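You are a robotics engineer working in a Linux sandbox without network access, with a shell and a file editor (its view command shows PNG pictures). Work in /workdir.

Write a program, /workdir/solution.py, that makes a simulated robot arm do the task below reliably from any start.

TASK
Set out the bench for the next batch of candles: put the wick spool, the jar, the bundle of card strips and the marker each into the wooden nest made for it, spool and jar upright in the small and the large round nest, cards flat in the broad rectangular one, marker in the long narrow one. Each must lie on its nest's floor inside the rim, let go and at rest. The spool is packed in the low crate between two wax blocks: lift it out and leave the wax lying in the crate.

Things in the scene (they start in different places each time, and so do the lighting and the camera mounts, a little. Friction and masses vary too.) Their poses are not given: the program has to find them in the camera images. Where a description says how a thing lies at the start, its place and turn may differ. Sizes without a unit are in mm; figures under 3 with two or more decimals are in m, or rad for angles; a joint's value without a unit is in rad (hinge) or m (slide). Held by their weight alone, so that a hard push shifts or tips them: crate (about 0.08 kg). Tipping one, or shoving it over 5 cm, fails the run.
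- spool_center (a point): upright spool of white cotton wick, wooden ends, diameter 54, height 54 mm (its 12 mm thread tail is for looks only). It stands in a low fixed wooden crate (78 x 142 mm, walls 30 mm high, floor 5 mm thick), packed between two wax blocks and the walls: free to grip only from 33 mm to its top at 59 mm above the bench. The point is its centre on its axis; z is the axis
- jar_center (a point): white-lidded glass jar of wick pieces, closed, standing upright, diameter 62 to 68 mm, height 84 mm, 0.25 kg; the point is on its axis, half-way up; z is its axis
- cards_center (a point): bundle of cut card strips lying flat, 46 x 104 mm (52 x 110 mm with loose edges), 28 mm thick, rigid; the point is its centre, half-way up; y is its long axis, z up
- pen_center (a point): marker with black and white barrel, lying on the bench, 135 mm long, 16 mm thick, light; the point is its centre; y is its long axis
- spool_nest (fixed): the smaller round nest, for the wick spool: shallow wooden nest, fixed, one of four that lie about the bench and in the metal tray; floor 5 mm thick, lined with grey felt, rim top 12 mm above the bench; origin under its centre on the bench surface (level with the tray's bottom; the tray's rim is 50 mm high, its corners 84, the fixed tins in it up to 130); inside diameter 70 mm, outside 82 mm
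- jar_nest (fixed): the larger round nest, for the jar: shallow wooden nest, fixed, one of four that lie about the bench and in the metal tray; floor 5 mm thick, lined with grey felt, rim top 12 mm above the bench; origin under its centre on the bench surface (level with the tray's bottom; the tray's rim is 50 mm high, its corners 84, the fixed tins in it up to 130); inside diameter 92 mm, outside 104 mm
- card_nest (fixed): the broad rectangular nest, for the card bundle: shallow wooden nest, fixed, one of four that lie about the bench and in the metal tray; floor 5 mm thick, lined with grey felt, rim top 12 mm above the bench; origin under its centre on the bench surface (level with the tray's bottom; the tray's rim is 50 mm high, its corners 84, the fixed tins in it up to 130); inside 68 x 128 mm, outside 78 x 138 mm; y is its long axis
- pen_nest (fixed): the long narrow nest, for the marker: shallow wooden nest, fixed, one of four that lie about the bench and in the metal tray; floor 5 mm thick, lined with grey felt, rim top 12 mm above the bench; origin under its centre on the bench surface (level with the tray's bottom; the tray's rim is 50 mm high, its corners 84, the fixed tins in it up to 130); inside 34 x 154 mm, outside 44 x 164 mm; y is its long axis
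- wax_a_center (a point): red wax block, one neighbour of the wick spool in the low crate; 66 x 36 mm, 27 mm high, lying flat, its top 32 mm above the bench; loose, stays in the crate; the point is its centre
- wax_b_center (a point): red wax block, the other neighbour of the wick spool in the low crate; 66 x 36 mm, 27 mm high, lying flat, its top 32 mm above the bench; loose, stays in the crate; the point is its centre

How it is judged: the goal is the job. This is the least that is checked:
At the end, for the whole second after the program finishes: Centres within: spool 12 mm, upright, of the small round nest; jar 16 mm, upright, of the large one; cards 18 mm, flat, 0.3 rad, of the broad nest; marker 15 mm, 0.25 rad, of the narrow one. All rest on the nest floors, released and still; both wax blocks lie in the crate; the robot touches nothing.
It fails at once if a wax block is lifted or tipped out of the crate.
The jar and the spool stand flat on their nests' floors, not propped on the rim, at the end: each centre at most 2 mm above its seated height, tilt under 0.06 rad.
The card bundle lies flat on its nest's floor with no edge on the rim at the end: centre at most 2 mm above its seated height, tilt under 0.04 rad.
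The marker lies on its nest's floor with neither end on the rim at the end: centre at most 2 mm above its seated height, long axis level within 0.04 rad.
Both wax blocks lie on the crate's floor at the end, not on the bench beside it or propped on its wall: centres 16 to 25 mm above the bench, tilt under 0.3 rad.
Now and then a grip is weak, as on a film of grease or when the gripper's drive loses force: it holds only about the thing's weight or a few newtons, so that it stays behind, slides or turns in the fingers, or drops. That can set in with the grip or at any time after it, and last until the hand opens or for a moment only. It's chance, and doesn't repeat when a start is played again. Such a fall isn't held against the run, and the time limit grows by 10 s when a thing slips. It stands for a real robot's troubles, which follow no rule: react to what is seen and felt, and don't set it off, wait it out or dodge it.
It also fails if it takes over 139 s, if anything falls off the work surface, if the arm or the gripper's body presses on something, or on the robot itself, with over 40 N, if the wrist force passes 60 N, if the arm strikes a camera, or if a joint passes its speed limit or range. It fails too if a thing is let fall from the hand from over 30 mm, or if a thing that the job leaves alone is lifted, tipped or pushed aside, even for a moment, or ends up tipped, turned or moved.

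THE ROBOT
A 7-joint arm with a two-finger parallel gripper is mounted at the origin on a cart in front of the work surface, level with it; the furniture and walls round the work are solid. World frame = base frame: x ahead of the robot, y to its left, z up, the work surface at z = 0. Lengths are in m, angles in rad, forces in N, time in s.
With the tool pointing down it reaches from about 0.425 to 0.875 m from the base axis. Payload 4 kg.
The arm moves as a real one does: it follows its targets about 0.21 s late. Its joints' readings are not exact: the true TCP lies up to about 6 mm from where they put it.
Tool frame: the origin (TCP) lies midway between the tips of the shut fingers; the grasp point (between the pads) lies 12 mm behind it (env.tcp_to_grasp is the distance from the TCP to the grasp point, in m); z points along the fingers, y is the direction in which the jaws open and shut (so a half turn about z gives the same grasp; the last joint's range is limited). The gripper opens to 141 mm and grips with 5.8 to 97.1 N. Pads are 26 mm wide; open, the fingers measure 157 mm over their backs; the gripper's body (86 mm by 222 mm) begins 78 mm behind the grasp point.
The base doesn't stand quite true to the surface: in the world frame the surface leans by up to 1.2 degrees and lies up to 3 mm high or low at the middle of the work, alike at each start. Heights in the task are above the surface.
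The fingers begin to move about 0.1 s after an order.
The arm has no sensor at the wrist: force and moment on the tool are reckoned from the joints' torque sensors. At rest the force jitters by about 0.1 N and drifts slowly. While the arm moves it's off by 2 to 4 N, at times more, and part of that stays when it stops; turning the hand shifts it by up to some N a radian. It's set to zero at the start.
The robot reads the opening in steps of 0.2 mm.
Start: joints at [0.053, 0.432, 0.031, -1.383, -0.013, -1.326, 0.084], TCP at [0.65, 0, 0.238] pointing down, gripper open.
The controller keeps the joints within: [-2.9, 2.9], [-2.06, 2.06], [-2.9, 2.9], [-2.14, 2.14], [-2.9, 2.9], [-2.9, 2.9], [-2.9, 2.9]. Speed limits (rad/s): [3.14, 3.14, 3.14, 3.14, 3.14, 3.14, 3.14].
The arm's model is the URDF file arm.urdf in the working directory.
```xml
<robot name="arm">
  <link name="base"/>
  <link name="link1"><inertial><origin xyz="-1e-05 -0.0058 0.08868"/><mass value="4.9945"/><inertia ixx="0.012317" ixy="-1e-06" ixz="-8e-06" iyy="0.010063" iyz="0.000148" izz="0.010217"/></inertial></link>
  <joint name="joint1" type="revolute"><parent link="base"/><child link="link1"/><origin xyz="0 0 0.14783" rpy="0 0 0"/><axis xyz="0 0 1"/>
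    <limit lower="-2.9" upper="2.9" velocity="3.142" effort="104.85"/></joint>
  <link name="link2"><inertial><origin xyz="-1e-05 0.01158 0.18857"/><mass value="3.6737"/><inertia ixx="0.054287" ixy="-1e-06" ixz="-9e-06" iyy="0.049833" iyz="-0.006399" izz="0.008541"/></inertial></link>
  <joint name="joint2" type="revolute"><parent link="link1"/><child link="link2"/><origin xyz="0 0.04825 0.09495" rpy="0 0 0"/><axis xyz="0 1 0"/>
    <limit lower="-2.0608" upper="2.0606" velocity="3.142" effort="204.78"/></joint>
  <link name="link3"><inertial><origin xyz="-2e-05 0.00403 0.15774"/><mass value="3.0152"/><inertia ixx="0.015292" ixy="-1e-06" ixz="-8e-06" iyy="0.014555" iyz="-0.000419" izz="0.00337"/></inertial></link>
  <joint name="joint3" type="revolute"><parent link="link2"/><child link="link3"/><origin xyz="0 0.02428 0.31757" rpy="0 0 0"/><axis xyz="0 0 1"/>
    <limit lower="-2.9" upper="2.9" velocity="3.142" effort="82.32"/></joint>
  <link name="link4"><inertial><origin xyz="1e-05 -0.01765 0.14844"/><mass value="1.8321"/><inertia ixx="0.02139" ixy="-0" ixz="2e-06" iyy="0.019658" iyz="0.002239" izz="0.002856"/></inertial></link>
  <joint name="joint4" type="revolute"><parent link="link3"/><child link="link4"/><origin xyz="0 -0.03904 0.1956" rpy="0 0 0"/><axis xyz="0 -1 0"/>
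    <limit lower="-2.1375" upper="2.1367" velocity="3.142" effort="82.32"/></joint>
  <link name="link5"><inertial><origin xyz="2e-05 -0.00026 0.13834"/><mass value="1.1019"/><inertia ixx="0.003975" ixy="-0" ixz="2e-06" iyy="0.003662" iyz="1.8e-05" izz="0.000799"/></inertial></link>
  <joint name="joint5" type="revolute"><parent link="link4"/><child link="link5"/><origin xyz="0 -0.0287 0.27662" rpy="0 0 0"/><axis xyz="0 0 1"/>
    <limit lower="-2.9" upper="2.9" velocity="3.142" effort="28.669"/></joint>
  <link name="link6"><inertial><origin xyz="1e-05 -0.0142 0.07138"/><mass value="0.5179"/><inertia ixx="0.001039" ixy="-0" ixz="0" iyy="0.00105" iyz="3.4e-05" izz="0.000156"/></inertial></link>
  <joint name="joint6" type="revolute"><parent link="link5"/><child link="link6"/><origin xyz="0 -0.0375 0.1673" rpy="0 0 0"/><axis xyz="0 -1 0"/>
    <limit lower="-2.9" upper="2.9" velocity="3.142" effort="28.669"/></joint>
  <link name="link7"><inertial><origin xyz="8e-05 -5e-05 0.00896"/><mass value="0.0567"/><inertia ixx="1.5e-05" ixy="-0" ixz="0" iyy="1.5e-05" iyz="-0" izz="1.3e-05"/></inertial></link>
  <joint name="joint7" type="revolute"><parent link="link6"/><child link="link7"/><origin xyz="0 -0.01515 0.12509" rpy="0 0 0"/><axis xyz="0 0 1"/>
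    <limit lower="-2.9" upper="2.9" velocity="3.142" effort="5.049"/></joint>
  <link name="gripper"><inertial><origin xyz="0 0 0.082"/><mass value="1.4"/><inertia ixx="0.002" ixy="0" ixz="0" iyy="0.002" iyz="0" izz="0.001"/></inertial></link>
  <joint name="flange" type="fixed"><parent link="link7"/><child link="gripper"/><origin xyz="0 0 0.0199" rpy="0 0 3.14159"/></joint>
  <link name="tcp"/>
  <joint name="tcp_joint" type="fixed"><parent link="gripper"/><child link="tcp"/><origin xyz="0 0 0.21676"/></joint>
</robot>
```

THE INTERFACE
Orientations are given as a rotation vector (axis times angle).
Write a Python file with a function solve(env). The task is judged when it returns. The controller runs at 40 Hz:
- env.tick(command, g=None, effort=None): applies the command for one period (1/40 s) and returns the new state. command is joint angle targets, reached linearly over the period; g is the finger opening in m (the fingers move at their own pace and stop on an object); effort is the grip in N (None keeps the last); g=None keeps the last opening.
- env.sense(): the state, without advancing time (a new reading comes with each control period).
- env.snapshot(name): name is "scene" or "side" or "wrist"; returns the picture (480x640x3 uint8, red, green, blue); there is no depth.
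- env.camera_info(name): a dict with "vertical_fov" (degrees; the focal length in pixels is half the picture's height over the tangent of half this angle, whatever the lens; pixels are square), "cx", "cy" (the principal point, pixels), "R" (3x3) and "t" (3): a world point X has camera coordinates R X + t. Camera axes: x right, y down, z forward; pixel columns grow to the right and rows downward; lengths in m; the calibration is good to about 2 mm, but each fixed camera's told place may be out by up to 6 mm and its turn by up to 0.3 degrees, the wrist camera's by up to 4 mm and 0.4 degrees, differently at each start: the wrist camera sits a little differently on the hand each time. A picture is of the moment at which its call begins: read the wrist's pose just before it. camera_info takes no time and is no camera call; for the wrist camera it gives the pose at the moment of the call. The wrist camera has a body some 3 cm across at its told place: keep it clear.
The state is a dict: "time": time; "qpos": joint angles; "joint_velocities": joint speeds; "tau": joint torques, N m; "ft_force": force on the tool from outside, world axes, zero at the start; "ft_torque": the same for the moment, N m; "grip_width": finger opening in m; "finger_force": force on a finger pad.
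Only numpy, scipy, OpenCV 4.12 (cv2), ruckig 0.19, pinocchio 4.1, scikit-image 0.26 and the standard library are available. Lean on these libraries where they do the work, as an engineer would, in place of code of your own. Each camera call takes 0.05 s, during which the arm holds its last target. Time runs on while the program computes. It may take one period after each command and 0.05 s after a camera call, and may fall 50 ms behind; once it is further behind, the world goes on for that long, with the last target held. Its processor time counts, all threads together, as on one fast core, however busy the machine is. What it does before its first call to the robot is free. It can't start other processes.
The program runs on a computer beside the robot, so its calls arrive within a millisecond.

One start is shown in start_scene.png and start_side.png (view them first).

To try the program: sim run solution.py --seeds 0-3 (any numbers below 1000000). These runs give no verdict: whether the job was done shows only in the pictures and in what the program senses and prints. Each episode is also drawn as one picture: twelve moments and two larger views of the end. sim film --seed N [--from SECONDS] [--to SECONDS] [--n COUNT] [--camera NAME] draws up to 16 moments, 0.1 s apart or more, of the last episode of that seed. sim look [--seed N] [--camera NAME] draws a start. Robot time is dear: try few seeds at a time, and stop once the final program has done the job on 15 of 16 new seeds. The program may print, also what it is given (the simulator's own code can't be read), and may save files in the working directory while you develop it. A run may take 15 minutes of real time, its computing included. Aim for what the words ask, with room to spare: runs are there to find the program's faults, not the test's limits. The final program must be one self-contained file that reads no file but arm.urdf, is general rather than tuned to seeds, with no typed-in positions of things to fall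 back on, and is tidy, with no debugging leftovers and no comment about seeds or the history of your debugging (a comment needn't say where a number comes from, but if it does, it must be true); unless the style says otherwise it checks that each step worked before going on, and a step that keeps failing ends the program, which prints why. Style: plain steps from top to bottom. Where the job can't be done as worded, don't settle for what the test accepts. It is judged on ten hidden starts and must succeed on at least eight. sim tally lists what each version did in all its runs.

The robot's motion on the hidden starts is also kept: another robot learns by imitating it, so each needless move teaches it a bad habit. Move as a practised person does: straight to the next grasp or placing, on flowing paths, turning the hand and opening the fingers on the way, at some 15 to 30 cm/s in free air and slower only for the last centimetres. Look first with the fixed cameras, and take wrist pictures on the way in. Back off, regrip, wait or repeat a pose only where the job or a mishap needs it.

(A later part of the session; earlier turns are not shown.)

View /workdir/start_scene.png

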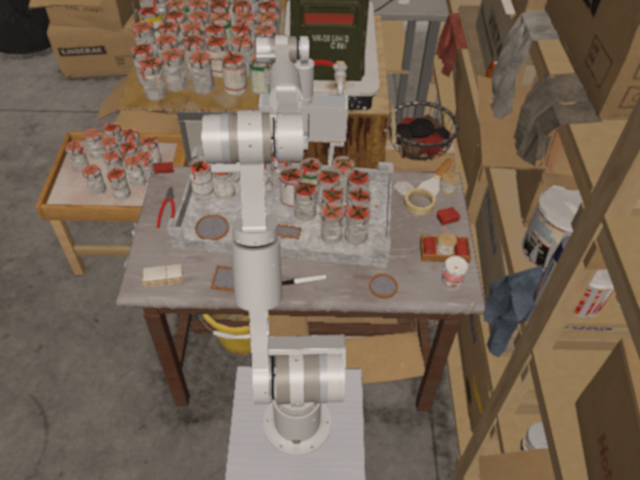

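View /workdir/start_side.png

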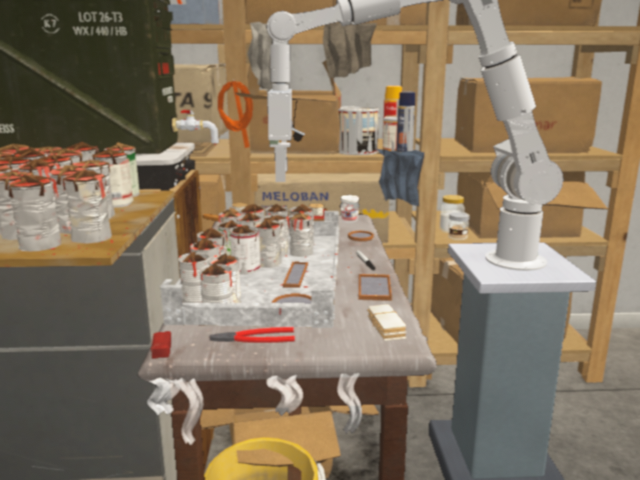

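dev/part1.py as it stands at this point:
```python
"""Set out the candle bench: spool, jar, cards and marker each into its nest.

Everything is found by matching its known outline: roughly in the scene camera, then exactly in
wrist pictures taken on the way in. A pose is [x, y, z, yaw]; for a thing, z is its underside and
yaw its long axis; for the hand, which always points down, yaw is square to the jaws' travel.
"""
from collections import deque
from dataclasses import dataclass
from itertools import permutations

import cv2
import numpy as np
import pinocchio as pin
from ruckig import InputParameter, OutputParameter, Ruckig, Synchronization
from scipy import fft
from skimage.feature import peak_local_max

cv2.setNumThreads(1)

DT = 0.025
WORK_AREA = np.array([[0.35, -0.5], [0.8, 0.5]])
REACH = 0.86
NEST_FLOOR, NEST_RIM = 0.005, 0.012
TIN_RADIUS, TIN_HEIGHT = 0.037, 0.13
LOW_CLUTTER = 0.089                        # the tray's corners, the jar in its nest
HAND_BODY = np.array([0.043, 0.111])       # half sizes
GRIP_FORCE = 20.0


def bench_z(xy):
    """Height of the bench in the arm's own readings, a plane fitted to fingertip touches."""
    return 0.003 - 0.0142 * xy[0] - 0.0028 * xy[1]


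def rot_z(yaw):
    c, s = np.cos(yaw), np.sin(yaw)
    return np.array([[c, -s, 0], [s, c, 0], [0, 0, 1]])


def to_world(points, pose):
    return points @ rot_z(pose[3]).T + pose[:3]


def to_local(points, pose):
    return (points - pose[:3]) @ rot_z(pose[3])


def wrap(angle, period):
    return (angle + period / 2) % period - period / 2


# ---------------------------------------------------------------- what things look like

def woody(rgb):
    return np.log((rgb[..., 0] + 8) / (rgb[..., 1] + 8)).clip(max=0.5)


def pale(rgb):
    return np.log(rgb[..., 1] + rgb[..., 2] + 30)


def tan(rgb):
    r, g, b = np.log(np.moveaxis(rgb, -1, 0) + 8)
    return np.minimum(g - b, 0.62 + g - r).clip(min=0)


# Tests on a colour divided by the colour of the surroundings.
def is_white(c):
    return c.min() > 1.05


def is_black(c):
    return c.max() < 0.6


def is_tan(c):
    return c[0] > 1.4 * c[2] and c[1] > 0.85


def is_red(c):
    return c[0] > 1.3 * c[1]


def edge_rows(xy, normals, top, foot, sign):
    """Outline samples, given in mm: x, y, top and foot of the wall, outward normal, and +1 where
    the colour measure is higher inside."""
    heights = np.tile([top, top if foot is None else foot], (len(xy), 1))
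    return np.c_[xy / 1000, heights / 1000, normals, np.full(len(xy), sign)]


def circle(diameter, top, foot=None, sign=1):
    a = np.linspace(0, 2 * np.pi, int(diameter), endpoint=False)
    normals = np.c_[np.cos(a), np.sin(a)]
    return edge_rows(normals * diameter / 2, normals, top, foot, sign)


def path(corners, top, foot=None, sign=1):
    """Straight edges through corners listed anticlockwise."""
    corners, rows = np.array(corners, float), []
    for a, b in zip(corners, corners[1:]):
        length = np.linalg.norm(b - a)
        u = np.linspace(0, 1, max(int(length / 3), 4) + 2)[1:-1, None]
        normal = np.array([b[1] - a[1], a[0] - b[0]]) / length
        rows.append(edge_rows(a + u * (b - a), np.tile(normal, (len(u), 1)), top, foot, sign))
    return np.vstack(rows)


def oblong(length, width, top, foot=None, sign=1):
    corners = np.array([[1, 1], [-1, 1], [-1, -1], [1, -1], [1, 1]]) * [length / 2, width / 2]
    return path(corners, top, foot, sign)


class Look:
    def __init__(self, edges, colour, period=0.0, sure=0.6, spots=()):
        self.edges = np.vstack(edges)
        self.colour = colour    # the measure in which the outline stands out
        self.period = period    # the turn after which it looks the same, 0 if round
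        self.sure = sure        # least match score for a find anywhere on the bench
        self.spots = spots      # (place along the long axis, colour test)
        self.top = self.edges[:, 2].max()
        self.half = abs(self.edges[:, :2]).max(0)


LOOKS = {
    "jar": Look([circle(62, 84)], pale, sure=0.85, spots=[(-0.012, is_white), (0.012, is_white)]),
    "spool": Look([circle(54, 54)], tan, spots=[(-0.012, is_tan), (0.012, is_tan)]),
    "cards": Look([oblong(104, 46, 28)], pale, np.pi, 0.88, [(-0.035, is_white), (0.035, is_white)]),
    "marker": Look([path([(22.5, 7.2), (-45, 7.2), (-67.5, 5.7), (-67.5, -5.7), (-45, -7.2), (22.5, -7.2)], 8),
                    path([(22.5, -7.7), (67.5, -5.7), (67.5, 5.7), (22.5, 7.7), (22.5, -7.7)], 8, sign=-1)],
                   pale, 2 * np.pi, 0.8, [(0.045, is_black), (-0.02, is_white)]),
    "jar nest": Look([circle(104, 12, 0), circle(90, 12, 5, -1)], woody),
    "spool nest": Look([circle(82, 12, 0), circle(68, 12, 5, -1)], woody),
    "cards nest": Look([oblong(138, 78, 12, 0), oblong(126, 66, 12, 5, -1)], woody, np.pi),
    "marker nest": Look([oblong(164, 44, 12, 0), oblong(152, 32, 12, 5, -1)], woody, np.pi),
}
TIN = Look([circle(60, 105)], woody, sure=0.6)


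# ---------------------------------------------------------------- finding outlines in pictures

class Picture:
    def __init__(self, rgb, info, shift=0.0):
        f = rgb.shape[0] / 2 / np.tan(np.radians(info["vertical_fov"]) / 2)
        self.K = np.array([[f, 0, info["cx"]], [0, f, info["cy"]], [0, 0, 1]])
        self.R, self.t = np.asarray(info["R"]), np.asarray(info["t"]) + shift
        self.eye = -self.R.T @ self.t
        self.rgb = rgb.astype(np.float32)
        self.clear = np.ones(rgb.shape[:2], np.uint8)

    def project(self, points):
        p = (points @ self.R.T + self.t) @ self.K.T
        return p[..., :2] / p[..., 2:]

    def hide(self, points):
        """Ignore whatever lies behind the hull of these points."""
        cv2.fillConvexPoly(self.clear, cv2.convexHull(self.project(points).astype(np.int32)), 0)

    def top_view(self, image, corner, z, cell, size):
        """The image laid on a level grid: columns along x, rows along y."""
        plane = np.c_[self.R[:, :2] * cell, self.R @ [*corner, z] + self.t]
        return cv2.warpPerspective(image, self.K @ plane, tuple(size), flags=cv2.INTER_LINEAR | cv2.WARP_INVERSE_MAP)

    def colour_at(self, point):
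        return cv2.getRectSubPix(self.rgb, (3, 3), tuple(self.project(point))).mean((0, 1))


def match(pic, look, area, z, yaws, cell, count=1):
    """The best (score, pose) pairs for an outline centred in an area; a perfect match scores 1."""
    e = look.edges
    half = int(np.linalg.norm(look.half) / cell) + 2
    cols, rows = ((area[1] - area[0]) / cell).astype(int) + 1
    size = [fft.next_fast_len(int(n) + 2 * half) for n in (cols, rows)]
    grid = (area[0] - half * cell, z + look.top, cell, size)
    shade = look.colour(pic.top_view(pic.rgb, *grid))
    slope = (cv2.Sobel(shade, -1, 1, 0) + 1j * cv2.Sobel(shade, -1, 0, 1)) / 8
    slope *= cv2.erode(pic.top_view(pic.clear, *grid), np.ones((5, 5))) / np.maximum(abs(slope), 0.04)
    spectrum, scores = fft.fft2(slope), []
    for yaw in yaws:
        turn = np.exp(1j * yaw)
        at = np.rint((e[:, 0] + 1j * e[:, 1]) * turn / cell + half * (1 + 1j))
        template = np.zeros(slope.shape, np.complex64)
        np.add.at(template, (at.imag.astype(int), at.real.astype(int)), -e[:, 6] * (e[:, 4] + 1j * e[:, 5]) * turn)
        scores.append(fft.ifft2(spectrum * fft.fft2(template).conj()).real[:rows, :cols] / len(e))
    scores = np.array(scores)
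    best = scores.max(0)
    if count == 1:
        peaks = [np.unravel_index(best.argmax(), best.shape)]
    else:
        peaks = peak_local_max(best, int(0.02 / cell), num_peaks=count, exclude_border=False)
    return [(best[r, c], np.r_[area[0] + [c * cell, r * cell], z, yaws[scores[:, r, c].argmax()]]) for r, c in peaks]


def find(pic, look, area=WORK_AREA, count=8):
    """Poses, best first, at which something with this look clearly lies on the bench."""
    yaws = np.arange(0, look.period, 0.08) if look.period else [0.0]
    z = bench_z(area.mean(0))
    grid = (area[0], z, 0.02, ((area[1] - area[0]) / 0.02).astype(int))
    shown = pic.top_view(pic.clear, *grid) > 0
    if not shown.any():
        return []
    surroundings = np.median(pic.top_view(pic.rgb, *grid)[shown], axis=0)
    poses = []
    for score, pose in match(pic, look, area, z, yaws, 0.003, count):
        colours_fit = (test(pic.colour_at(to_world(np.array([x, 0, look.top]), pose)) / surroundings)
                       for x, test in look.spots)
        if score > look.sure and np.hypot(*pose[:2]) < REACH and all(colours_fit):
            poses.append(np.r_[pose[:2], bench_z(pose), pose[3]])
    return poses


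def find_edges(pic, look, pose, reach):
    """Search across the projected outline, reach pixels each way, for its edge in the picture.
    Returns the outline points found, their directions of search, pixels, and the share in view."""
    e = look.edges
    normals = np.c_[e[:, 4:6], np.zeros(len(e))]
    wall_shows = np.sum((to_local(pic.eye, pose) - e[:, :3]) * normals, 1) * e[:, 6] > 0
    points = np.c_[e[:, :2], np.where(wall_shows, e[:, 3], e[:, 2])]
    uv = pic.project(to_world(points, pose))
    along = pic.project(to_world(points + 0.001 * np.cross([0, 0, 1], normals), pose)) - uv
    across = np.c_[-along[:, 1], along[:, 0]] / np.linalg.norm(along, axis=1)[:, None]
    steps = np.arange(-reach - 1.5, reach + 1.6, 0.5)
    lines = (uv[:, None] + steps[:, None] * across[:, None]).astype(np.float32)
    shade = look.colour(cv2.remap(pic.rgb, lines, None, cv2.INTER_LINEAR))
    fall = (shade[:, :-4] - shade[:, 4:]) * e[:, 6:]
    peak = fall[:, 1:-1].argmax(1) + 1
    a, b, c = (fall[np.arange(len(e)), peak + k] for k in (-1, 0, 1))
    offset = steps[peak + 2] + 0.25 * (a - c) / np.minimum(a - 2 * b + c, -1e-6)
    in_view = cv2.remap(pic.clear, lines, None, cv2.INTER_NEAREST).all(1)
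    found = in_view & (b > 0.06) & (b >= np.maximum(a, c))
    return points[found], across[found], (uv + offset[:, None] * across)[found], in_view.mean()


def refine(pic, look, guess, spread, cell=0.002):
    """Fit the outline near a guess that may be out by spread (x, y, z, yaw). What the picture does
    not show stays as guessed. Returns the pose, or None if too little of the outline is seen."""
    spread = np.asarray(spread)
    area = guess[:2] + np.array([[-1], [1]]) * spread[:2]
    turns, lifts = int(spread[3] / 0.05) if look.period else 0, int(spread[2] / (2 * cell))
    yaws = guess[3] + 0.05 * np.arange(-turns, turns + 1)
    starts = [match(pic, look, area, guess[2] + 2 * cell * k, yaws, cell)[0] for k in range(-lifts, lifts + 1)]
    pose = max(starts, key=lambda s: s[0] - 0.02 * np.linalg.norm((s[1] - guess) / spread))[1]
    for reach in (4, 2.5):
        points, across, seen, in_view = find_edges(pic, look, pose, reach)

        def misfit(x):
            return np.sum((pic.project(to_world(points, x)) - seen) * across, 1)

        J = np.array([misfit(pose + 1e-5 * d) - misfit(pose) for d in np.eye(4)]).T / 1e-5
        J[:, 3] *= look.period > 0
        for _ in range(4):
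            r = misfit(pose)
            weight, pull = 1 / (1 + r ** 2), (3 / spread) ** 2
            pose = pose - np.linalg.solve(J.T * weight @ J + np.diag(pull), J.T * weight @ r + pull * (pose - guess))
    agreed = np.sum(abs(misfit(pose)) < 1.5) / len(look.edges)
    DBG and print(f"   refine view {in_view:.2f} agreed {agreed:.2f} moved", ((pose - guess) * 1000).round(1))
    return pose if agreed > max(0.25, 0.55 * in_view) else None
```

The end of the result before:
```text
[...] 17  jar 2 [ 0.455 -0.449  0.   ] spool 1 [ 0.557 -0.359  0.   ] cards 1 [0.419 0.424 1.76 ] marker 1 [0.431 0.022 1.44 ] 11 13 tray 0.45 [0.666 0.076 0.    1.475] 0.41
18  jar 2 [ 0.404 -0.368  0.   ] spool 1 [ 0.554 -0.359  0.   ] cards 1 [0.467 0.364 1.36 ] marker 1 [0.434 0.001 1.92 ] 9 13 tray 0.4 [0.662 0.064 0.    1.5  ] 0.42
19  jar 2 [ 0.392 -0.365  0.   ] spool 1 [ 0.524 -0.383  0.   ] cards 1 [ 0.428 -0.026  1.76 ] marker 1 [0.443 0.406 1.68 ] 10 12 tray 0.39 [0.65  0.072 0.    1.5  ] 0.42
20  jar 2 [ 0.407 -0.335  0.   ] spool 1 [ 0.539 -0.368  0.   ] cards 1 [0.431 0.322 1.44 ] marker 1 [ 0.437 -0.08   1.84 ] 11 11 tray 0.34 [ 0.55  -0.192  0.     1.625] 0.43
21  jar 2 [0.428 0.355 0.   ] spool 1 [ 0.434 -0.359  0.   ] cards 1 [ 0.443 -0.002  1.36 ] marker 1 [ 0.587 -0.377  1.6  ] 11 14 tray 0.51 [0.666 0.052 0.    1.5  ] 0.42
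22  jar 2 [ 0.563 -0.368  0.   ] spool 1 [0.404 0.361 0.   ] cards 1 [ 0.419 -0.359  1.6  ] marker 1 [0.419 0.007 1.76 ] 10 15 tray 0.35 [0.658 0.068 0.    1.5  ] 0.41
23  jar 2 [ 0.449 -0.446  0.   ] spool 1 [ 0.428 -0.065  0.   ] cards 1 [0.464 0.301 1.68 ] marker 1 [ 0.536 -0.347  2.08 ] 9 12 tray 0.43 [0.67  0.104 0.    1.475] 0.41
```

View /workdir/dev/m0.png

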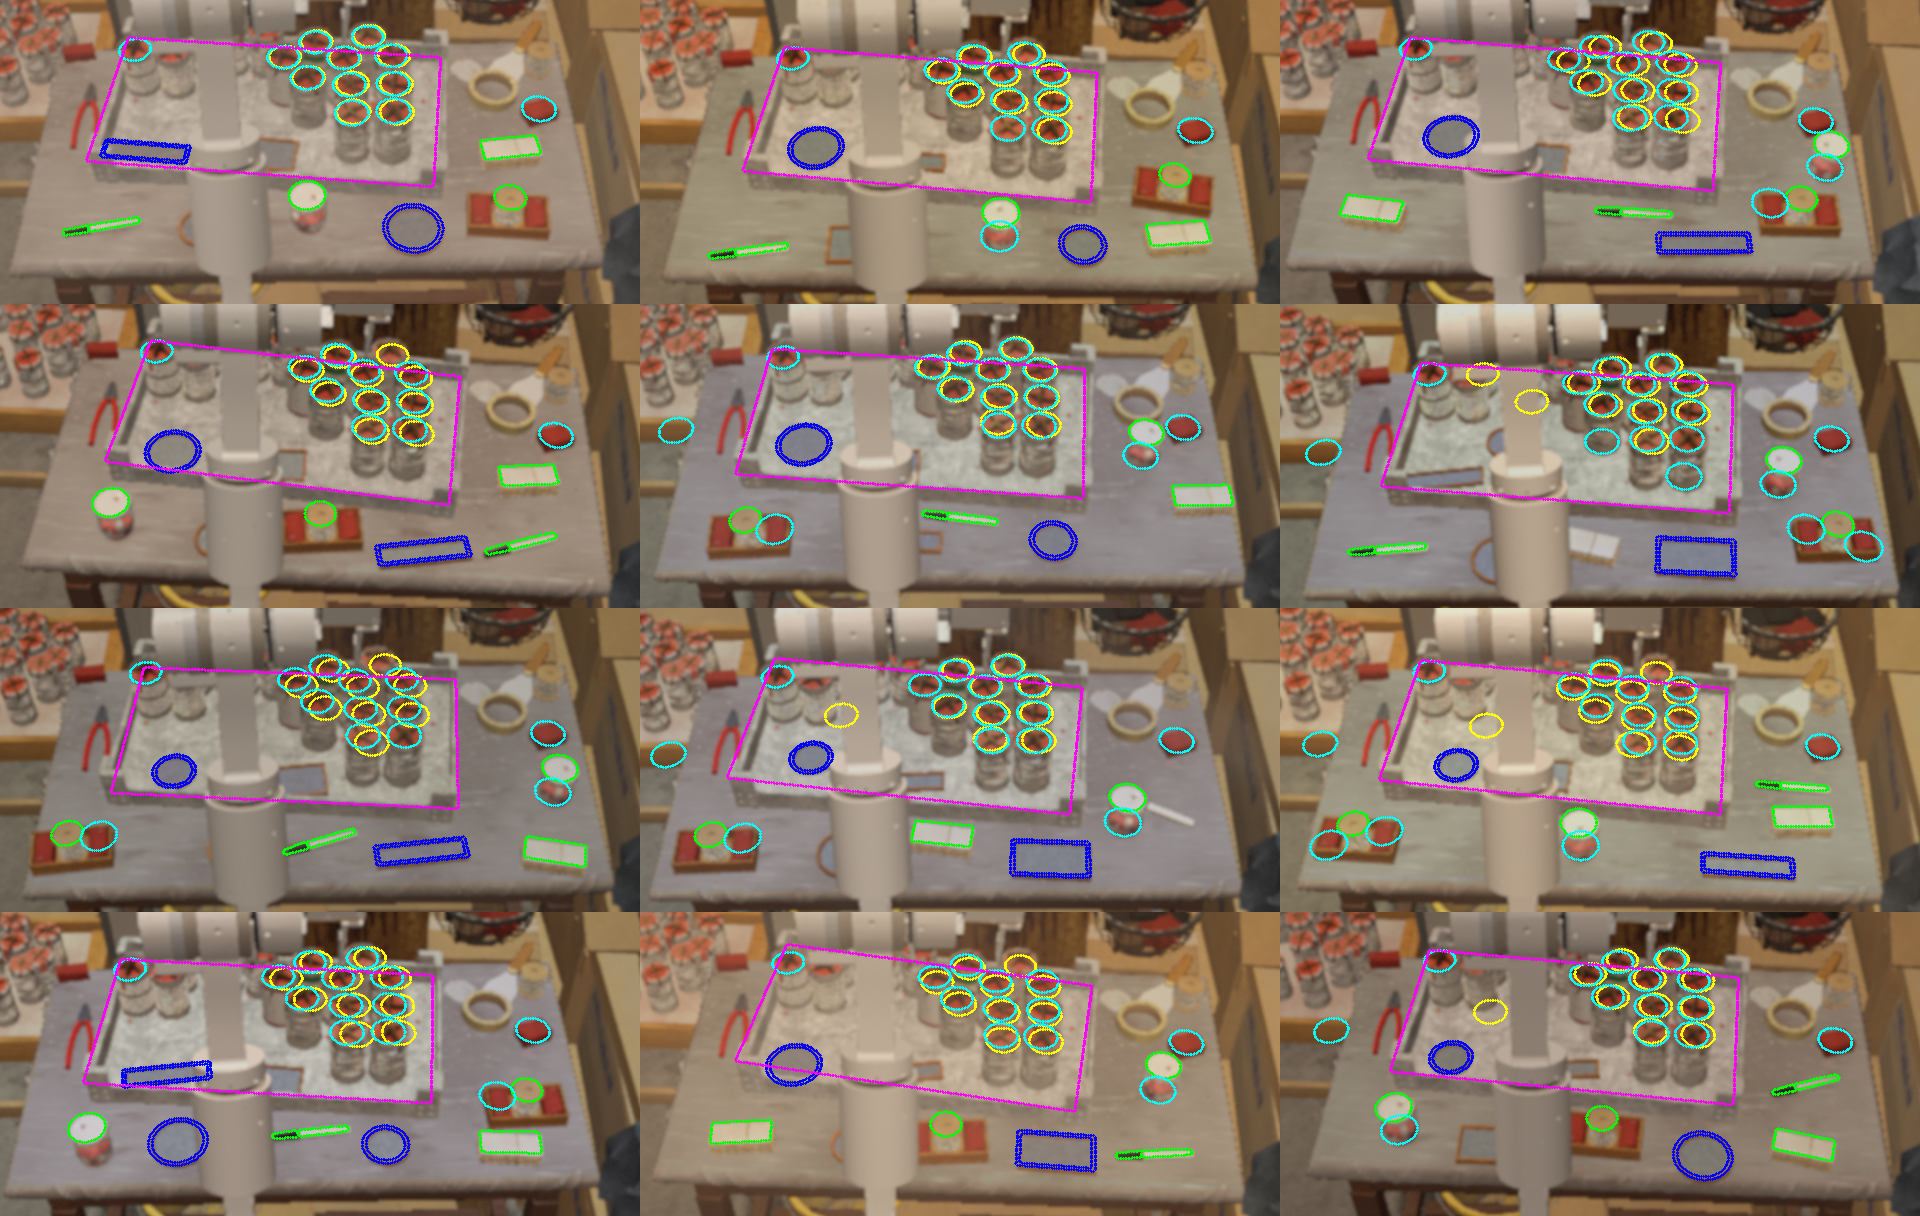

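```bash
cd /workdir; cat > dev/t6.py <<'E'
import sys,pickle,time,glob;sys.path.insert(0,'dev')
import part1;from part1 import *
part1.DBG=0
np.set_printoptions(precision=2,suppress=True,linewidth=200)
for s in range(0,24,2):
    o=pickle.load(open(f'dev/data/s{s+1}.pkl','rb'));pic=Picture(o['scene'][1],o['scene'][0])
    sur=np.median(pic.top_view(pic.rgb,WORK_AREA[0],0,.02,(22,50)).reshape(-1,3),0)
    print(s+1,[(p[:2],pic.colour_at(p[:3]+[0,.012,.084])/sur) for p in find(pic,LOOKS['jar'])], [pic.colour_at(p[:3]+[0,0,.028])/sur for p in find(pic,LOOKS['cards'])])
o=pickle.load(open(f'dev/data/s0.pkl','rb'));pic=Picture(o['side'][1],o['side'][0]);k=5
im=cv2.resize(o['side'][1][:,:,::-1],None,fx=k,fy=k,interpolation=cv2.INTER_CUBIC)
for x,y in [(.77,.24),(.79,.32),(.69,-.005),(.74,.04),(.6,-.085),(.82,.14)]:
    for z,c in ((0,(0,255,0)),(.09,(255,0,0)),(.11,(0,255,255)),(.13,(255,0,255))):
        a,b=(pic.project(np.array([[x-.035,y,z-.006],[x+.035,y,z-.006]]))+.5)*k;cv2.line(im,tuple(a.astype(int)),tuple(b.astype(int)),c,1)
for z in (0,.09,.11,.13):
    a,b=(pic.project(np.array([[.65-.043,.111,.238+z],[.65+.043,.111,.238+z]]))+.5)*k;cv2.line(im,tuple(a.astype(int)),tuple(b.astype(int)),(0,255,255),1)
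cv2.imwrite('dev/m0.png',im[70*k:330*k,150*k:360*k])
E
python dev/t6.py; sim film --seed 0 --from 12 --to 15 --n 2 --camera side
```

View /workdir/dev/m0.png

```text
1 [(array([ 0.42, -0.07]), array([1.37, 1.46, 1.52], dtype=float32)), (array([ 0.73, -0.3 ]), array([1.2 , 1.26, 1.28], dtype=float32))] [array([1.32, 1.37, 1.36], dtype=float32)]
3 [(array([0.42, 0.36]), array([1.41, 1.48, 1.51], dtype=float32)), (array([ 0.73, -0.3 ]), array([1.21, 1.26, 1.26], dtype=float32))] [array([1.34, 1.38, 1.35], dtype=float32)]
5 [(array([ 0.57, -0.33]), array([1.34, 1.36, 1.36], dtype=float32)), (array([ 0.73, -0.3 ]), array([1.21, 1.27, 1.26], dtype=float32))] []
7 [(array([ 0.48, -0.32]), array([1.39, 1.47, 1.49], dtype=float32)), (array([ 0.72, -0.3 ]), array([1.18, 1.23, 1.24], dtype=float32)), (array([0.4 , 0.03]), array([1.35, 1.4 , 1.37], dtype=float32))] [array([1.33, 1.38, 1.34], dtype=float32)]
9 [(array([0.41, 0.37]), array([1.34, 1.38, 1.42], dtype=float32)), (array([ 0.73, -0.29]), array([1.21, 1.27, 1.31], dtype=float32))] [array([1.35, 1.4 , 1.39], dtype=float32)]
11 [(array([0.41, 0.36]), array([1.44, 1.53, 1.56], dtype=float32)), (array([ 0.72, -0.3 ]), array([1.22, 1.27, 1.28], dtype=float32))] [array([1.35, 1.4 , 1.36], dtype=float32)]
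13 [(array([ 0.73, -0.3 ]), array([1.22, 1.28, 1.28], dtype=float32)), (array([ 0.43, -0.35]), array([1.33, 1.33, 1.33], dtype=float32)), (array([ 0.4 , -0.07]), array([1.38, 1.43, 1.39], dtype=float32))] [array([1.37, 1.41, 1.36], dtype=float32)]
15 [(array([0.44, 0.03]), array([1.39, 1.47, 1.48], dtype=float32)), (array([ 0.72, -0.3 ]), array([1.21, 1.27, 1.28], dtype=float32))] [array([1.35, 1.39, 1.36], dtype=float32)]
17 [(array([ 0.45, -0.45]), array([1.33, 1.41, 1.43], dtype=float32)), (array([ 0.73, -0.29]), array([1.2 , 1.27, 1.28], dtype=float32))] [array([1.32, 1.38, 1.36], dtype=float32)]
19 [(array([ 0.39, -0.36]), array([1.43, 1.51, 1.54], dtype=float32)), (array([ 0.72, -0.3 ]), array([1.22, 1.27, 1.27], dtype=float32))] [array([1.36, 1.38, 1.36], dtype=float32)]
21 [(array([0.43, 0.35]), array([1.41, 1.5 , 1.54], dtype=float32)), (array([ 0.73, -0.3 ]), array([1.21, 1.27, 1.3 ], dtype=float32))] [array([1.35, 1.4 , 1.37], dtype=float32)]
23 [(array([ 0.45, -0.45]), array([1.38, 1.46, 1.5 ], dtype=float32)), (array([ 0.73, -0.3 ]), array([1.19, 1.25, 1.26], dtype=float32))] [array([1.32, 1.4 , 1.38], dtype=float32)]
picture: /workdir/pics/part_0_0.png
```

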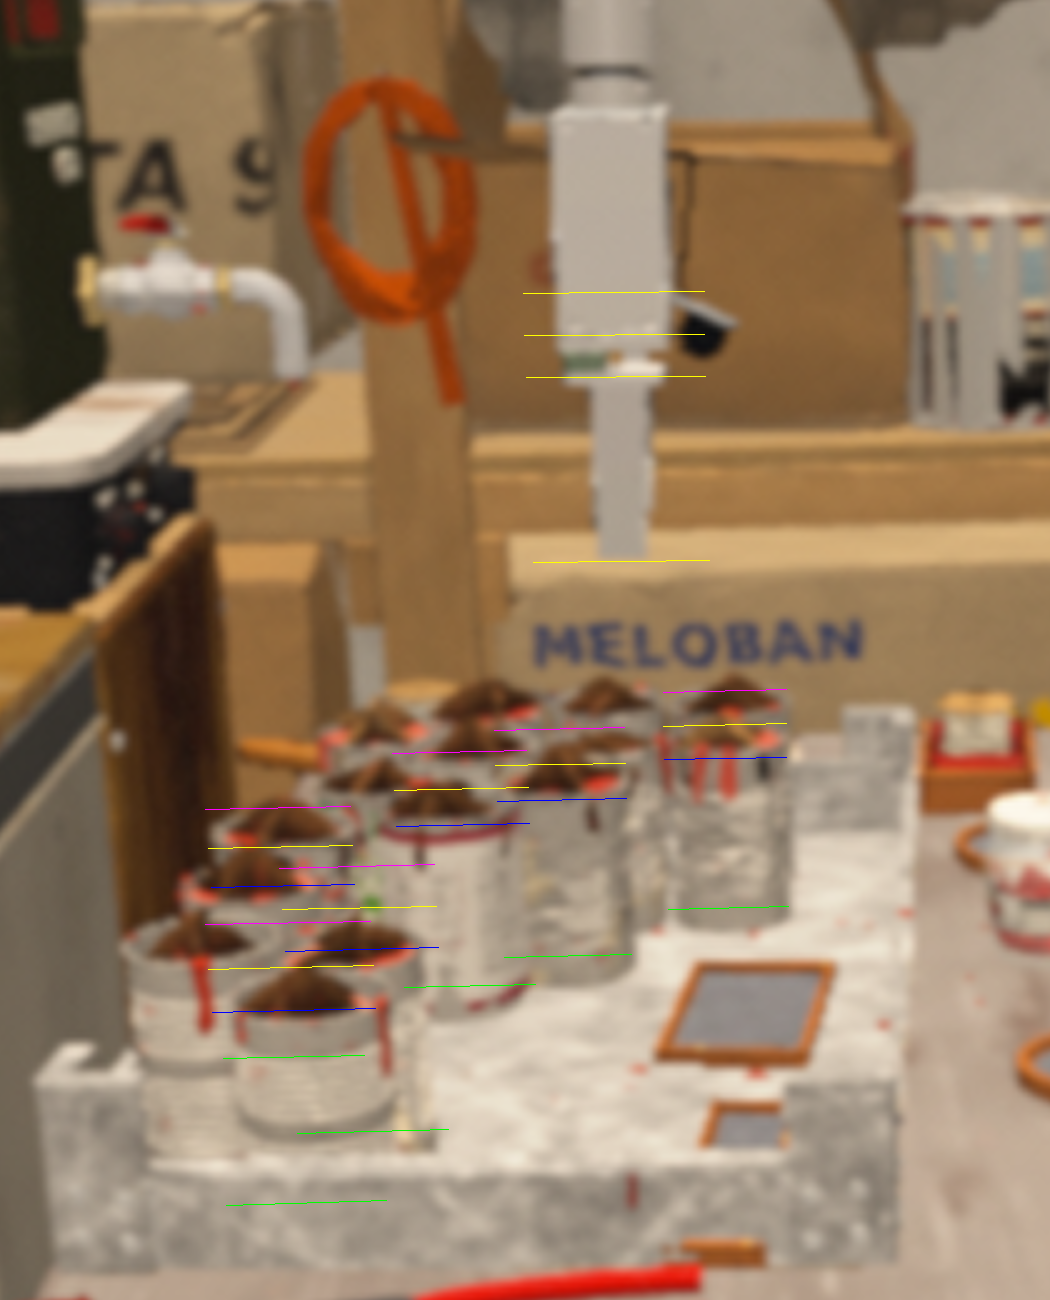

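```bash
cd /workdir; python - <<'E'
s=open('dev/part1.py').read()
s=s.replace('''def is_red(c):
    return c[0] > 1.3 * c[1]''','''def is_reddish(c):
    return c[0] > 1.12 * c[1]''')
s=s.replace('''TIN = Look([circle(60, 105)], woody, sure=0.6)
''','''
# Per thing: its width between the jaws, and the height of the fingertips above its underside.
GRIPS = {"jar": (0.068, 0.048), "spool": (0.054, 0.034), "cards": (0.046, 0.013), "marker": (0.016, 0.0035)}
''')
s=s.replace("# (place along the long axis, colour test)","# (mm along the long axis, mm up, colour test)")
s=s.replace("spots=[(-0.012, is_white), (0.012, is_white)]","spots=[(-12, 84, is_white), (12, 84, is_white), (34, 28, is_reddish)]")
s=s.replace("[(-0.012, is_tan), (0.012, is_tan)]","[(-12, 54, is_tan), (12, 54, is_tan)]")
s=s.replace("[(-0.035, is_white), (0.035, is_white)]","[(-35, 28, is_white), (35, 28, is_white)]")
s=s.replace("[(0.045, is_black), (-0.02, is_white)]","[(45, 8, is_black), (-20, 8, is_white)]")
a=s.index("        colours_fit = ");b=s.index("        if score > look.sure")
s=s[:a]+'''        to_eye = pic.eye - pose[:3]
        if not look.period:
            pose[3] = np.arctan2(to_eye[1], to_eye[0])
        sides_show = np.hypot(*to_eye[:2]) > 0.6 * to_eye[2]
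        colours_fit = (test(pic.colour_at(to_world(np.array([x, 0, up]) / 1000, pose)) / surroundings)
                       for x, up, test in look.spots if sides_show or up / 1000 >= look.top)
'''+s[b:]
s=s.replace("(3, 3), tuple(self","(5, 3), tuple(self")
s=s.replace('''TIN_RADIUS, TIN_HEIGHT = 0.037, 0.13
''','''TIN_HEIGHT = 0.13
''').replace('''HAND_BODY = np.array([0.043, 0.111])       # half sizes
''','').replace("from dataclasses import dataclass\n","").replace("from itertools import permutations","from itertools import permutations, product")
open('dev/part1.py','w').write(s)
E
cat > dev/part2.py <<'E'


def find_tins(pic):
    """Points on the bench covered by the tins, told by their broad tops of red wax."""
    cell = 0.004
    corner = WORK_AREA[0]
    top = pic.top_view(pic.rgb, corner, 0.1, cell, (130, 250))
    red = (top[..., 0] > 1.4 * top[..., 1] + 10).astype(np.uint8)
    red = cv2.morphologyEx(red, cv2.MORPH_CLOSE, np.ones((3, 3)))
    red = cv2.morphologyEx(red, cv2.MORPH_OPEN, np.ones((7, 7)))
    return corner + np.argwhere(red)[:, ::-1] * cell


def box(x, y, z):
    return np.array(list(product(x, y, z)))


# ---------------------------------------------------------------- the arm

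class Mishap(Exception):
    """A step did not work; the message says how."""


class Axes:
    """Jerk-limited motion of a group of axes to a goal that may change on the way."""

    def __init__(self, position, acceleration, jerk):
        n = len(position)
        self.planner, self.state, self.out = Ruckig(n, DT), InputParameter(n), OutputParameter(n)
        self.state.current_position = list(position)
        self.state.max_acceleration, self.state.max_jerk = acceleration, jerk
        self.state.synchronization = Synchronization.Phase
        self.aim(position, [1.0] * n)

    @property
    def position(self):
        return np.array(self.state.current_position)

    def aim(self, goal, speeds):
        self.goal = np.array(goal)
        self.state.target_position, self.state.max_velocity = list(goal), list(speeds)
        self.time_left = np.inf

    def advance(self):
        self.planner.update(self.state, self.out)
        self.out.pass_to_input(self.state)
        self.time_left = self.out.trajectory.duration - self.out.time


class Arm:
    """Moves the hand, pointing down. Travel across and up or down run independently and overlap."""

    def __init__(self, env):
        self.env = env
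        self.model = pin.buildModelFromUrdf("arm.urdf")
        self.data, self.tcp = self.model.createData(), self.model.getFrameId("tcp")
        self.state = env.sense()
        self.q = np.array(self.state["qpos"])
        self.elbow = self.q[2]
        start = self.pose()
        self.across = Axes(start[[0, 1, 3]], [0.7, 0.7, 3.0], [3.5, 3.5, 15.0])
        self.vertical = Axes(start[2:3], [0.8], [5.0])
        self.opening = self.state["grip_width"]
        self.lift_forces = deque(maxlen=10)

    def frame(self, q):
        pin.framesForwardKinematics(self.model, self.data, q)
        return self.data.oMf[self.tcp]

    def pose(self):
        frame = self.frame(np.array(self.env.sense()["qpos"]))
        yaw = np.arctan2(frame.rotation[1, 0], frame.rotation[0, 0])
        return np.r_[frame.translation, wrap(yaw - np.pi / 2, 2 * np.pi) + np.pi / 2]

    def solve_joints(self, x, y, z, yaw):
        # Close to the base, swinging the elbow out keeps joint 4 off its limit.
        near = np.clip((0.62 - np.hypot(x, y)) / 0.22, 0, 1)
        self.q[2] = self.elbow - 0.65 * near ** 2 * (3 - 2 * near)
        others, wanted = [0, 1, 3, 4, 5, 6], pin.rpy.rpyToMatrix(np.pi, 0, yaw)
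        for _ in range(3):
            J = pin.computeFrameJacobian(self.model, self.data, self.q, self.tcp, pin.LOCAL_WORLD_ALIGNED)
            frame = self.frame(self.q)
            error = np.r_[[x, y, z] - frame.translation, pin.log3(wanted @ frame.rotation.T)]
            self.q[others] += np.linalg.solve(J[:, others], error)
        if np.any(abs(self.q) > self.model.upperPositionLimit - 0.01):
            raise RuntimeError("the place is out of the arm's reach")

    def go(self, pose, speed=0.28):
        way = abs(pose[:2] - self.across.position[:2]) + 1e-6
        self.across.aim(pose[[0, 1, 3]], [*(speed * np.maximum(way / np.linalg.norm(way), 0.3)), 1.3])

    def go_z(self, z, speed=0.25):
        self.vertical.aim([z], [speed])

    def advance(self):
        self.across.advance()
        self.vertical.advance()

    def tick(self):
        self.advance()
        x, y, yaw = self.across.position
        self.solve_joints(x, y, self.vertical.position[0], yaw)
        self.state = self.env.tick(self.q.copy(), self.opening, GRIP_FORCE)
        self.lift_forces.append(self.state["ft_force"][2])
        DBG and LOG.append(np.r_[self.state["time"], x, y, self.vertical.position, yaw, self.pose(), self.state["ft_force"], self.state["grip_width"], self.state["finger_force"], self.q])

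    def pressing(self):
        """Rise in the upward force over the last moments; the slow error in the reading drops out."""
        return self.lift_forces[-1] - min(self.lift_forces)

    def picture(self, camera, shift=0.0):
        """A picture and the hand's pose in it. The call holds the target for two periods, so the
        path runs one period ahead before it and catches up after it."""
        self.advance()
        self.tick()
        hand, info = self.pose(), self.env.camera_info(camera)
        pic = Picture(self.env.snapshot(camera), info, shift)
        self.advance()
        DBG and SHOTS.append(dict(cam=camera, info=info, shift=shift, hand=hand, s=self.state, img=pic.rgb.astype(np.uint8)))
        return pic, hand


# ---------------------------------------------------------------- the job

class Job:
    def __init__(self, env):
        self.arm = Arm(env)
        self.poses = {}          # of the things and nests found so far
        self.exact = set()       # those whose pose comes from a wrist picture
        self.todo = list(GRIPS)
        self.held = None         # name of the thing in the hand
        self.in_hand = None      # its pose relative to the hand
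        self.held_width = None
        self.camera_shift = np.zeros(3)
        self.tins = None

    # ---- looking

    def wrist_picture(self):
        pic, hand = self.arm.picture("wrist", self.camera_shift)
        gap = self.arm.state["grip_width"] / 2
        pic.clear[322:] = 0      # the hand's body
        for side in (-1, 1):
            finger = box((-0.015, 0.015), side * np.array([gap - 0.001, gap + 0.013]), (-0.002, 0.09))
            pic.hide(to_world(finger, hand))
        return pic, hand

    def calibrate_wrist_camera(self):
        """Find how the camera sits on the hand from the bright upper ends of the two pads."""
        pic, hand = self.arm.picture("wrist")
        gap = self.arm.state["grip_width"] * 500
        pads = Look([path([(-2, y), (11.5, y), (11.5, y + 3), (-2, y + 3)], 53.5) for y in (gap, -gap - 3)], pale, np.pi)
        seen = refine(pic, pads, hand, (0.007, 0.007, 0.006, 0.02), cell=0.001)
        if seen is None:
            print("The pads were not recognised: using the wrist camera's told place.")
        else:
            self.camera_shift = pic.R @ (seen - hand)[:3]

    def look_for_missing(self, pic):
        for name, look in LOOKS.items():
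            if name not in self.poses and name != self.held:
                found = find(pic, look)
                if found:
                    self.poses[name] = found[0]
                    say(self, "found", name, found[0])

    def look_with_scene_camera(self):
        if len(self.poses) + (self.held is not None) < len(LOOKS):
            self.look_for_missing(self.arm.picture("scene")[0])

    def update(self, pic, name):
        """Improve a pose from a wrist picture; False if the picture does not show the thing."""
        spread = (0.005, 0.005, 1e-5, 0.04) if name in self.exact else (0.022, 0.022, 1e-5, 0.16)
        say(self, "update", name)
        pose = refine(pic, LOOKS[name], self.poses[name], spread)
        if pose is not None:
            self.poses[name] = pose
            self.exact.add(name)
        return pose is not None

    def look_while_holding(self):
        """One wrist picture for both how the thing sits in the hand and where its nest is."""
        pic, hand = self.wrist_picture()
        look = LOOKS[self.held]
        say(self, "in hand", self.held, self.in_hand)
        expected = np.r_[to_world(self.in_hand[:3], hand), hand[3] + self.in_hand[3]]
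        seen = refine(pic, look, expected, (0.006, 0.006, 0.009, 0.04))
        outline = look.edges[:, :3] * 1.12
        pic.hide(to_world(np.r_[outline, outline * [1, 1, 0]], expected if seen is None else seen))
        self.update(pic, self.held + " nest")

    def survey(self):
        scene = self.arm.picture("scene")[0]
        self.calibrate_wrist_camera()
        wrist = self.wrist_picture()[0]
        self.tins = find_tins(wrist)
        self.look_for_missing(scene)
        for name in self.todo:
            nest = name + " nest"
            if nest not in self.poses:
                for pose in find(wrist, LOOKS[nest])[:1]:
                    self.poses[nest] = pose
            if nest in self.poses:
                self.update(wrist, nest)

    # ---- moving

    def run(self, until, guard=None):
        """Follow the present goals until the condition holds, minding the grip and the force."""
        arm = self.arm
        while not until():
            arm.tick()
            if self.held and arm.state["grip_width"] < self.held_width - 0.008:
                raise Mishap("it slipped out of the fingers")
            if guard and arm.pressing() > guard:
                say(self, "contact", arm.pose(), arm.pressing())
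                arm.go_z(arm.pose()[2])
                return False
        return True

    def wait(self, seconds):
        end = self.arm.state["time"] + seconds
        self.run(lambda: self.arm.state["time"] >= end)

    def clear_height(self, goal):
        """Least height for the fingertips, or what hangs from them, on the straight way to a goal."""
        way = np.linspace(self.arm.across.position[:2], goal[:2], 20)
        over_tins = len(self.tins) and np.linalg.norm(way[:, None] - self.tins[::5], axis=2).min() < 0.075
        return bench_z(goal) + (TIN_HEIGHT if over_tins else LOW_CLUTTER) + 0.018

    def set_off(self, goal, z):
        """Rise toward height z and, as the rise ends, start across to the goal."""
        arm = self.arm
        rising = z > arm.vertical.position[0]
        arm.go_z(z, 0.25 if rising else 0.1)
        if rising:
            self.run(lambda: arm.vertical.time_left < 0.55)
        arm.go(goal)

    def lower(self, z, slow_from):
        """Finish a descent to z, slowly over the last stretch; False if something is met."""
        arm = self.arm
        free = self.run(lambda: arm.vertical.position[0] < z + slow_from + 0.02, guard=7.0)
        if free:
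            arm.go_z(z, 0.04)
            free = self.run(lambda: arm.vertical.time_left < -0.1, guard=4.0)
        return free

    # ---- the steps

    def grasp_pose(self, name):
        pose = self.poses[name] + [0, 0, GRIPS[name][1], 0]
        pose[3] = np.pi / 2 + (wrap(pose[3] - np.pi / 2, np.pi) if LOOKS[name].period else 0)
        return pose

    def place_pose(self, name):
        nest = self.poses[name + " nest"]
        yaw = np.pi / 2 + (wrap(nest[3] - self.in_hand[3] - np.pi / 2, np.pi) if LOOKS[name].period else 0)
        position = nest[:3] + [0, 0, NEST_FLOOR] - rot_z(yaw) @ self.in_hand[:3]
        position[2] = max(position[2], nest[2] + NEST_RIM + 0.0015)    # fingertips stay above the rim
        return np.r_[position, yaw]

    def pick(self, name):
        arm, look = self.arm, LOOKS[name]
        width, _ = GRIPS[name]
        goal = self.grasp_pose(name)
        self.set_off(goal, max(self.clear_height(goal), self.poses[name][2] + look.top + 0.07))
        self.run(lambda: arm.across.time_left < 1.2 and arm.vertical.position[0] > LOW_CLUTTER + 0.01)
        arm.opening = max(width + 0.03, 0.07)

        # Come down only once a wrist picture has shown the thing.
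        for time_left in (0.55, 0.25, -0.2):
            self.run(lambda: arm.across.time_left < time_left)
            if self.update(self.wrist_picture()[0], name):
                break
        else:
            raise Mishap("it is not where it was seen")
        goal = self.grasp_pose(name)
        arm.go(goal)
        self.run(lambda: arm.across.time_left < 0.5)
        arm.go_z(goal[2], 0.17)
        self.wait(0.35)
        self.update(self.wrist_picture()[0], name)
        goal = self.grasp_pose(name)
        arm.go(goal)
        arm.opening = width + 0.02
        if not self.lower(goal[2], 0.004):
            if arm.pose()[2] > goal[2] + 0.006:
                raise Mishap("the fingers met something on the way down")
            arm.go_z(arm.pose()[2] + 0.002)
            self.wait(0.3)

        arm.opening = 0.0
        self.look_with_scene_camera()
        deadline = arm.state["time"] + 0.8
        self.run(lambda: arm.state["finger_force"] > 0.6 * GRIP_FORCE or arm.state["time"] > deadline)
        say(self, "gripped", arm.state["grip_width"], arm.state["finger_force"], arm.pose())
        if abs(arm.state["grip_width"] - width) > 0.009:
            raise Mishap("the fingers did not close on it")
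        hand, pose = arm.pose(), self.poses.pop(name)
        self.exact.discard(name)
        self.held, self.held_width = name, arm.state["grip_width"]
        self.in_hand = np.r_[to_local(pose[:3], hand) * [1, 0, 1], np.pi * round((pose[3] - hand[3]) / np.pi)]

    def place(self, name):
        arm = self.arm
        goal = self.place_pose(name)
        self.set_off(goal, self.clear_height(goal) - self.in_hand[2])
        self.run(lambda: arm.across.time_left < 0.55)
        self.look_while_holding()
        goal = self.place_pose(name)
        arm.go(goal)
        self.run(lambda: arm.across.time_left < 0.45)
        arm.go_z(goal[2], 0.17)
        self.wait(0.35)
        self.look_while_holding()
        goal = self.place_pose(name)
        arm.go(goal)
        self.lower(goal[2], 0.008)

        self.held = None
        arm.opening = arm.state["grip_width"] + 0.014
        self.wait(0.3)
        hand = arm.pose()
        say(self, "released", hand, goal)
        self.poses[name] = np.r_[to_world(self.in_hand[:3], hand)[:2], self.poses[name + " nest"][2] + NEST_FLOOR,
                                 hand[3] + self.in_hand[3]]
        arm.go_z(bench_z(hand) + LOW_CLUTTER + 0.04)
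        self.wait(0.2)

    def check_seated(self, name):
        pic = self.wrist_picture()[0]
        if not self.update(pic, name):
            raise Mishap("it is not to be seen in its nest")
        nest, pose = LOOKS[name + " nest"], self.poses[name + " nest"]
        outline = to_local(to_world(LOOKS[name].edges[:, :3], self.poses[name]), pose)[:, :2]
        inside = abs(nest.edges[nest.edges[:, 6] < 0, :2]).max(0) + 0.001
        room = (inside - abs(outline)).min() if nest.period else inside[0] - np.linalg.norm(outline, axis=1).max()
        say(self, "ROOM", name, round(room * 1000, 1), to_local(self.poses[name][:3], pose) * 1000)
        if room < -0.0005:
            raise Mishap("it lies on the rim")

    def choose_next(self):
        """Of the things found along with their nests: the jar, which hides and crowds its
        neighbours, or else the first of the order with the least empty travel."""
        ready = [name for name in self.todo if name in self.poses and name + " nest" in self.poses]
        if "jar" in ready:
            return "jar"

        def empty_travel(order):
            starts = [self.arm.across.position] + [self.poses[name + " nest"] for name in order]
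            return sum(np.linalg.norm(a[:2] - self.poses[name][:2]) for a, name in zip(starts, order))

        return min(permutations(ready), key=empty_travel)[0] if ready else None


def solve(env):
    job = Job(env)
    try:
        job.survey()
        while job.todo:
            name = job.choose_next()
            job.pick(name)
            job.place(name)
            job.check_seated(name)
            job.todo.remove(name)
            job.look_with_scene_camera()
    except Mishap as e:
        say(job, "MISHAP", e)
        job.held = None
        job.wait(1)
        job.wrist_picture()
    job.run(lambda: job.arm.vertical.time_left < -0.2)
    say(job, "done")
E
cat > dev/dbg.py <<'E'


import pickle
DBG = True
LOG, SHOTS = [], []
np.set_printoptions(precision=4, suppress=True, linewidth=200)
def say(job, *a):
    print("%.2f" % job.arm.env.sense()["time"], *a)
_solve = solve
def solve(env):
    key = int(abs(env.camera_info("scene")["t"][1]) * 1e7)
    print("key", key)
    try:
        _solve(env)
    finally:
        pickle.dump((SHOTS, np.array(LOG)), open(f"dev/data/run_{key}.pkl", "wb"))
E
cat dev/part1.py dev/part2.py dev/dbg.py > dev/cur.py; sim run dev/cur.py --seeds 1
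```

```text
seed 1: stopped at 23.76 s: the program stopped with an error, or used up its computing time (23.76 s, 0.21 s of it while the program computed)
  peaks (forces smoothed over 0.04 s; joint_speed as a share of its limit): {'wrist_N': 2.69, 'joint_speed': 0.35}
  printed:
    Traceback (most recent call last):
      File "/workdir/dev/cur.py", line 648, in solve
        _solve(env)
        ~~~~~~^^^^^
      File "/workdir/dev/cur.py", line 623, in solve
        job.pick(name)
        ~~~~~~~~^^^^^^
      File "/workdir/dev/cur.py", line 524, in pick
        arm, look = self.arm, LOOKS[name]
                              ~~~~~^^^^^^
    KeyError: None
    key 4469516
       refine view 1.00 agreed 1.00 moved [-0.8  2.1  0.2  3.3]
    0.23 found spool [ 0.539  -0.377  -0.0036  2.8506]
    0.23 found cards [ 0.428 -0.374 -0.002  1.68 ]
    0.32 found marker [ 0.392   0.373  -0.0036  1.76  ]
    0.32 found jar nest [ 0.632   0.283  -0.0068 -2.8931]
    0.32 found spool nest [ 0.413  -0.209  -0.0023  2.9709]
    0.38 update jar nest
       refine view 1.00 agreed 0.80 moved [-2.8 -7.7 -0.   0. ]
    0.38 update spool nest
       refine view 0.00 agreed 0.00 moved [0. 0. 0. 0.]
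    0.43 update marker nest
       refine view 0.93 agreed 0.91 moved [ -1.1   1.8  -0.  -47.1]
    2.11 update marker
       refine view 1.00 agreed 1.00 moved [ -6.6 -10.2   0.  -39.6]
    2.78 update marker
       refine view 0.90 agreed 0.82 moved [ 2.  -0.8 -0.   3.3]
    3.91 found cards nest [ 0.41    0.169  -0.0033  1.6   ]
    4.13 gripped 0.015088 20.086762675641694 [0.3875 0.3619 0.     1.7237]
    5.73 in hand marker [ 0.      0.     -0.0036  0.    ]
       refine view 0.41 agreed 0.39 moved [0.4 0.9 7.1 1.1]
    5.73 update marker nest
       refine view 0.38 agreed 0.26 moved [ 2.6  0.2 -0.  -1.3]
    6.21 in hand marker [ 0.      0.     -0.0036  0.    ]
       refine view 0.41 agreed 0.40 moved [0.5 1.  7.2 1.4]
    6.21 update marker nest
       refine view 0.38 agreed 0.38 moved [-0.7 -1.3 -0.   1. ]
    7.51 released [0.5999 0.1095 0.0079 1.5525] [0.5998 0.1096 0.0077 1.5525]
    7.78 update marker
       refine view 0.68 agreed 0.63 moved [ 0.4  0.9 -0.  -2.2]
    7.78 ROOM marker 8.7 [ 0.7934 -0.4346  5.    ]
    9.86 update spool
       refine view 0.00 agreed 0.00 moved [0. 0. 0. 0.]
    10.16 update spool
       refine view 0.76 agreed 0.70 moved [-11.6  -9.5   0.    0. ]
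    10.71 update spool
       refine view 1.00 agreed 0.89 moved [-0.3  0.2  0.   0. ]
    12.11 gripped 0.053728 19.980252385139465 [ 0.5273 -0.3862  0.0305  1.571 ]
    13.31 in hand spool [-0.0001  0.     -0.0341  0.    ]
       refine view 0.30 agreed 0.24 moved [-0.2  1.1 -0.3  0. ]
    13.31 update spool nest
       refine view 1.00 agreed 0.99 moved [-7.4 -9.1 -0.   0. ]
    14.03 in hand spool [-0.0001  0.     -0.0341  0.    ]
       refine view 0.30 agreed 0.24 moved [-0.2  1.  -0.   0. ]
    14.03 update spool nest
       refine view 0.49 agreed 0.49 moved [ 0.5 -0.3 -0.   0. ]
    15.38 released [ 0.4063 -0.2182  0.037   1.571 ] [ 0.4061 -0.2182  0.0368  1.5708]
    15.66 update spool
       refine view 0.59 agreed 0.56 moved [ 0.5  4.9 -0.   0. ]
    15.66 ROOM spool 3.0 [ 0.1011 -4.9538  5.    ]
    16.76 update cards
       refine view 0.19 agreed 0.14 moved [-0.6  4.4 -0.  19.5]
    17.06 update cards
       refine view 0.65 agreed 0.65 moved [-11.1  -5.8   0.    8.8]
    17.53 update cards
       refine view 0.99 agreed 0.99 moved [-0.1 -0.2  0.  -1.1]
    18.83 gripped 0.046 19.98177409172058 [ 0.4168 -0.38    0.0111  1.6878]
    21.31 in hand cards [ 0.      0.     -0.0131  0.    ]
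       refine view 0.36 agreed 0.36 moved [0.3 0.6 0.2 4.9]
    21.31 update cards nest
       refine view 0.80 agreed 0.80 moved [ -3.9  -9.   -0.  -17. ]
    22.03 in hand cards [ 0.      0.     -0.0131  0.    ]
       refine view 0.38 agreed 0.36 moved [0.1 4.3 0.1 3.4]
    22.03 update cards nest
       refine view 0.17 agreed 0.17 moved [ 1.1 -0.1 -0.  -1.3]
    23.41 released [0.4062 0.16   0.0149 1.5823] [0.4061 0.16   0.0148 1.583 ]
    23.68 update cards
       refine view 0.58 agreed 0.57 moved [0.3 0.9 0.  0.8]
    23.68 ROOM cards 10.6 [ 0.9196 -0.3582  5.    ]
seed 1 drawn, picture: /workdir/pics/film_29_1.png
1 run
```

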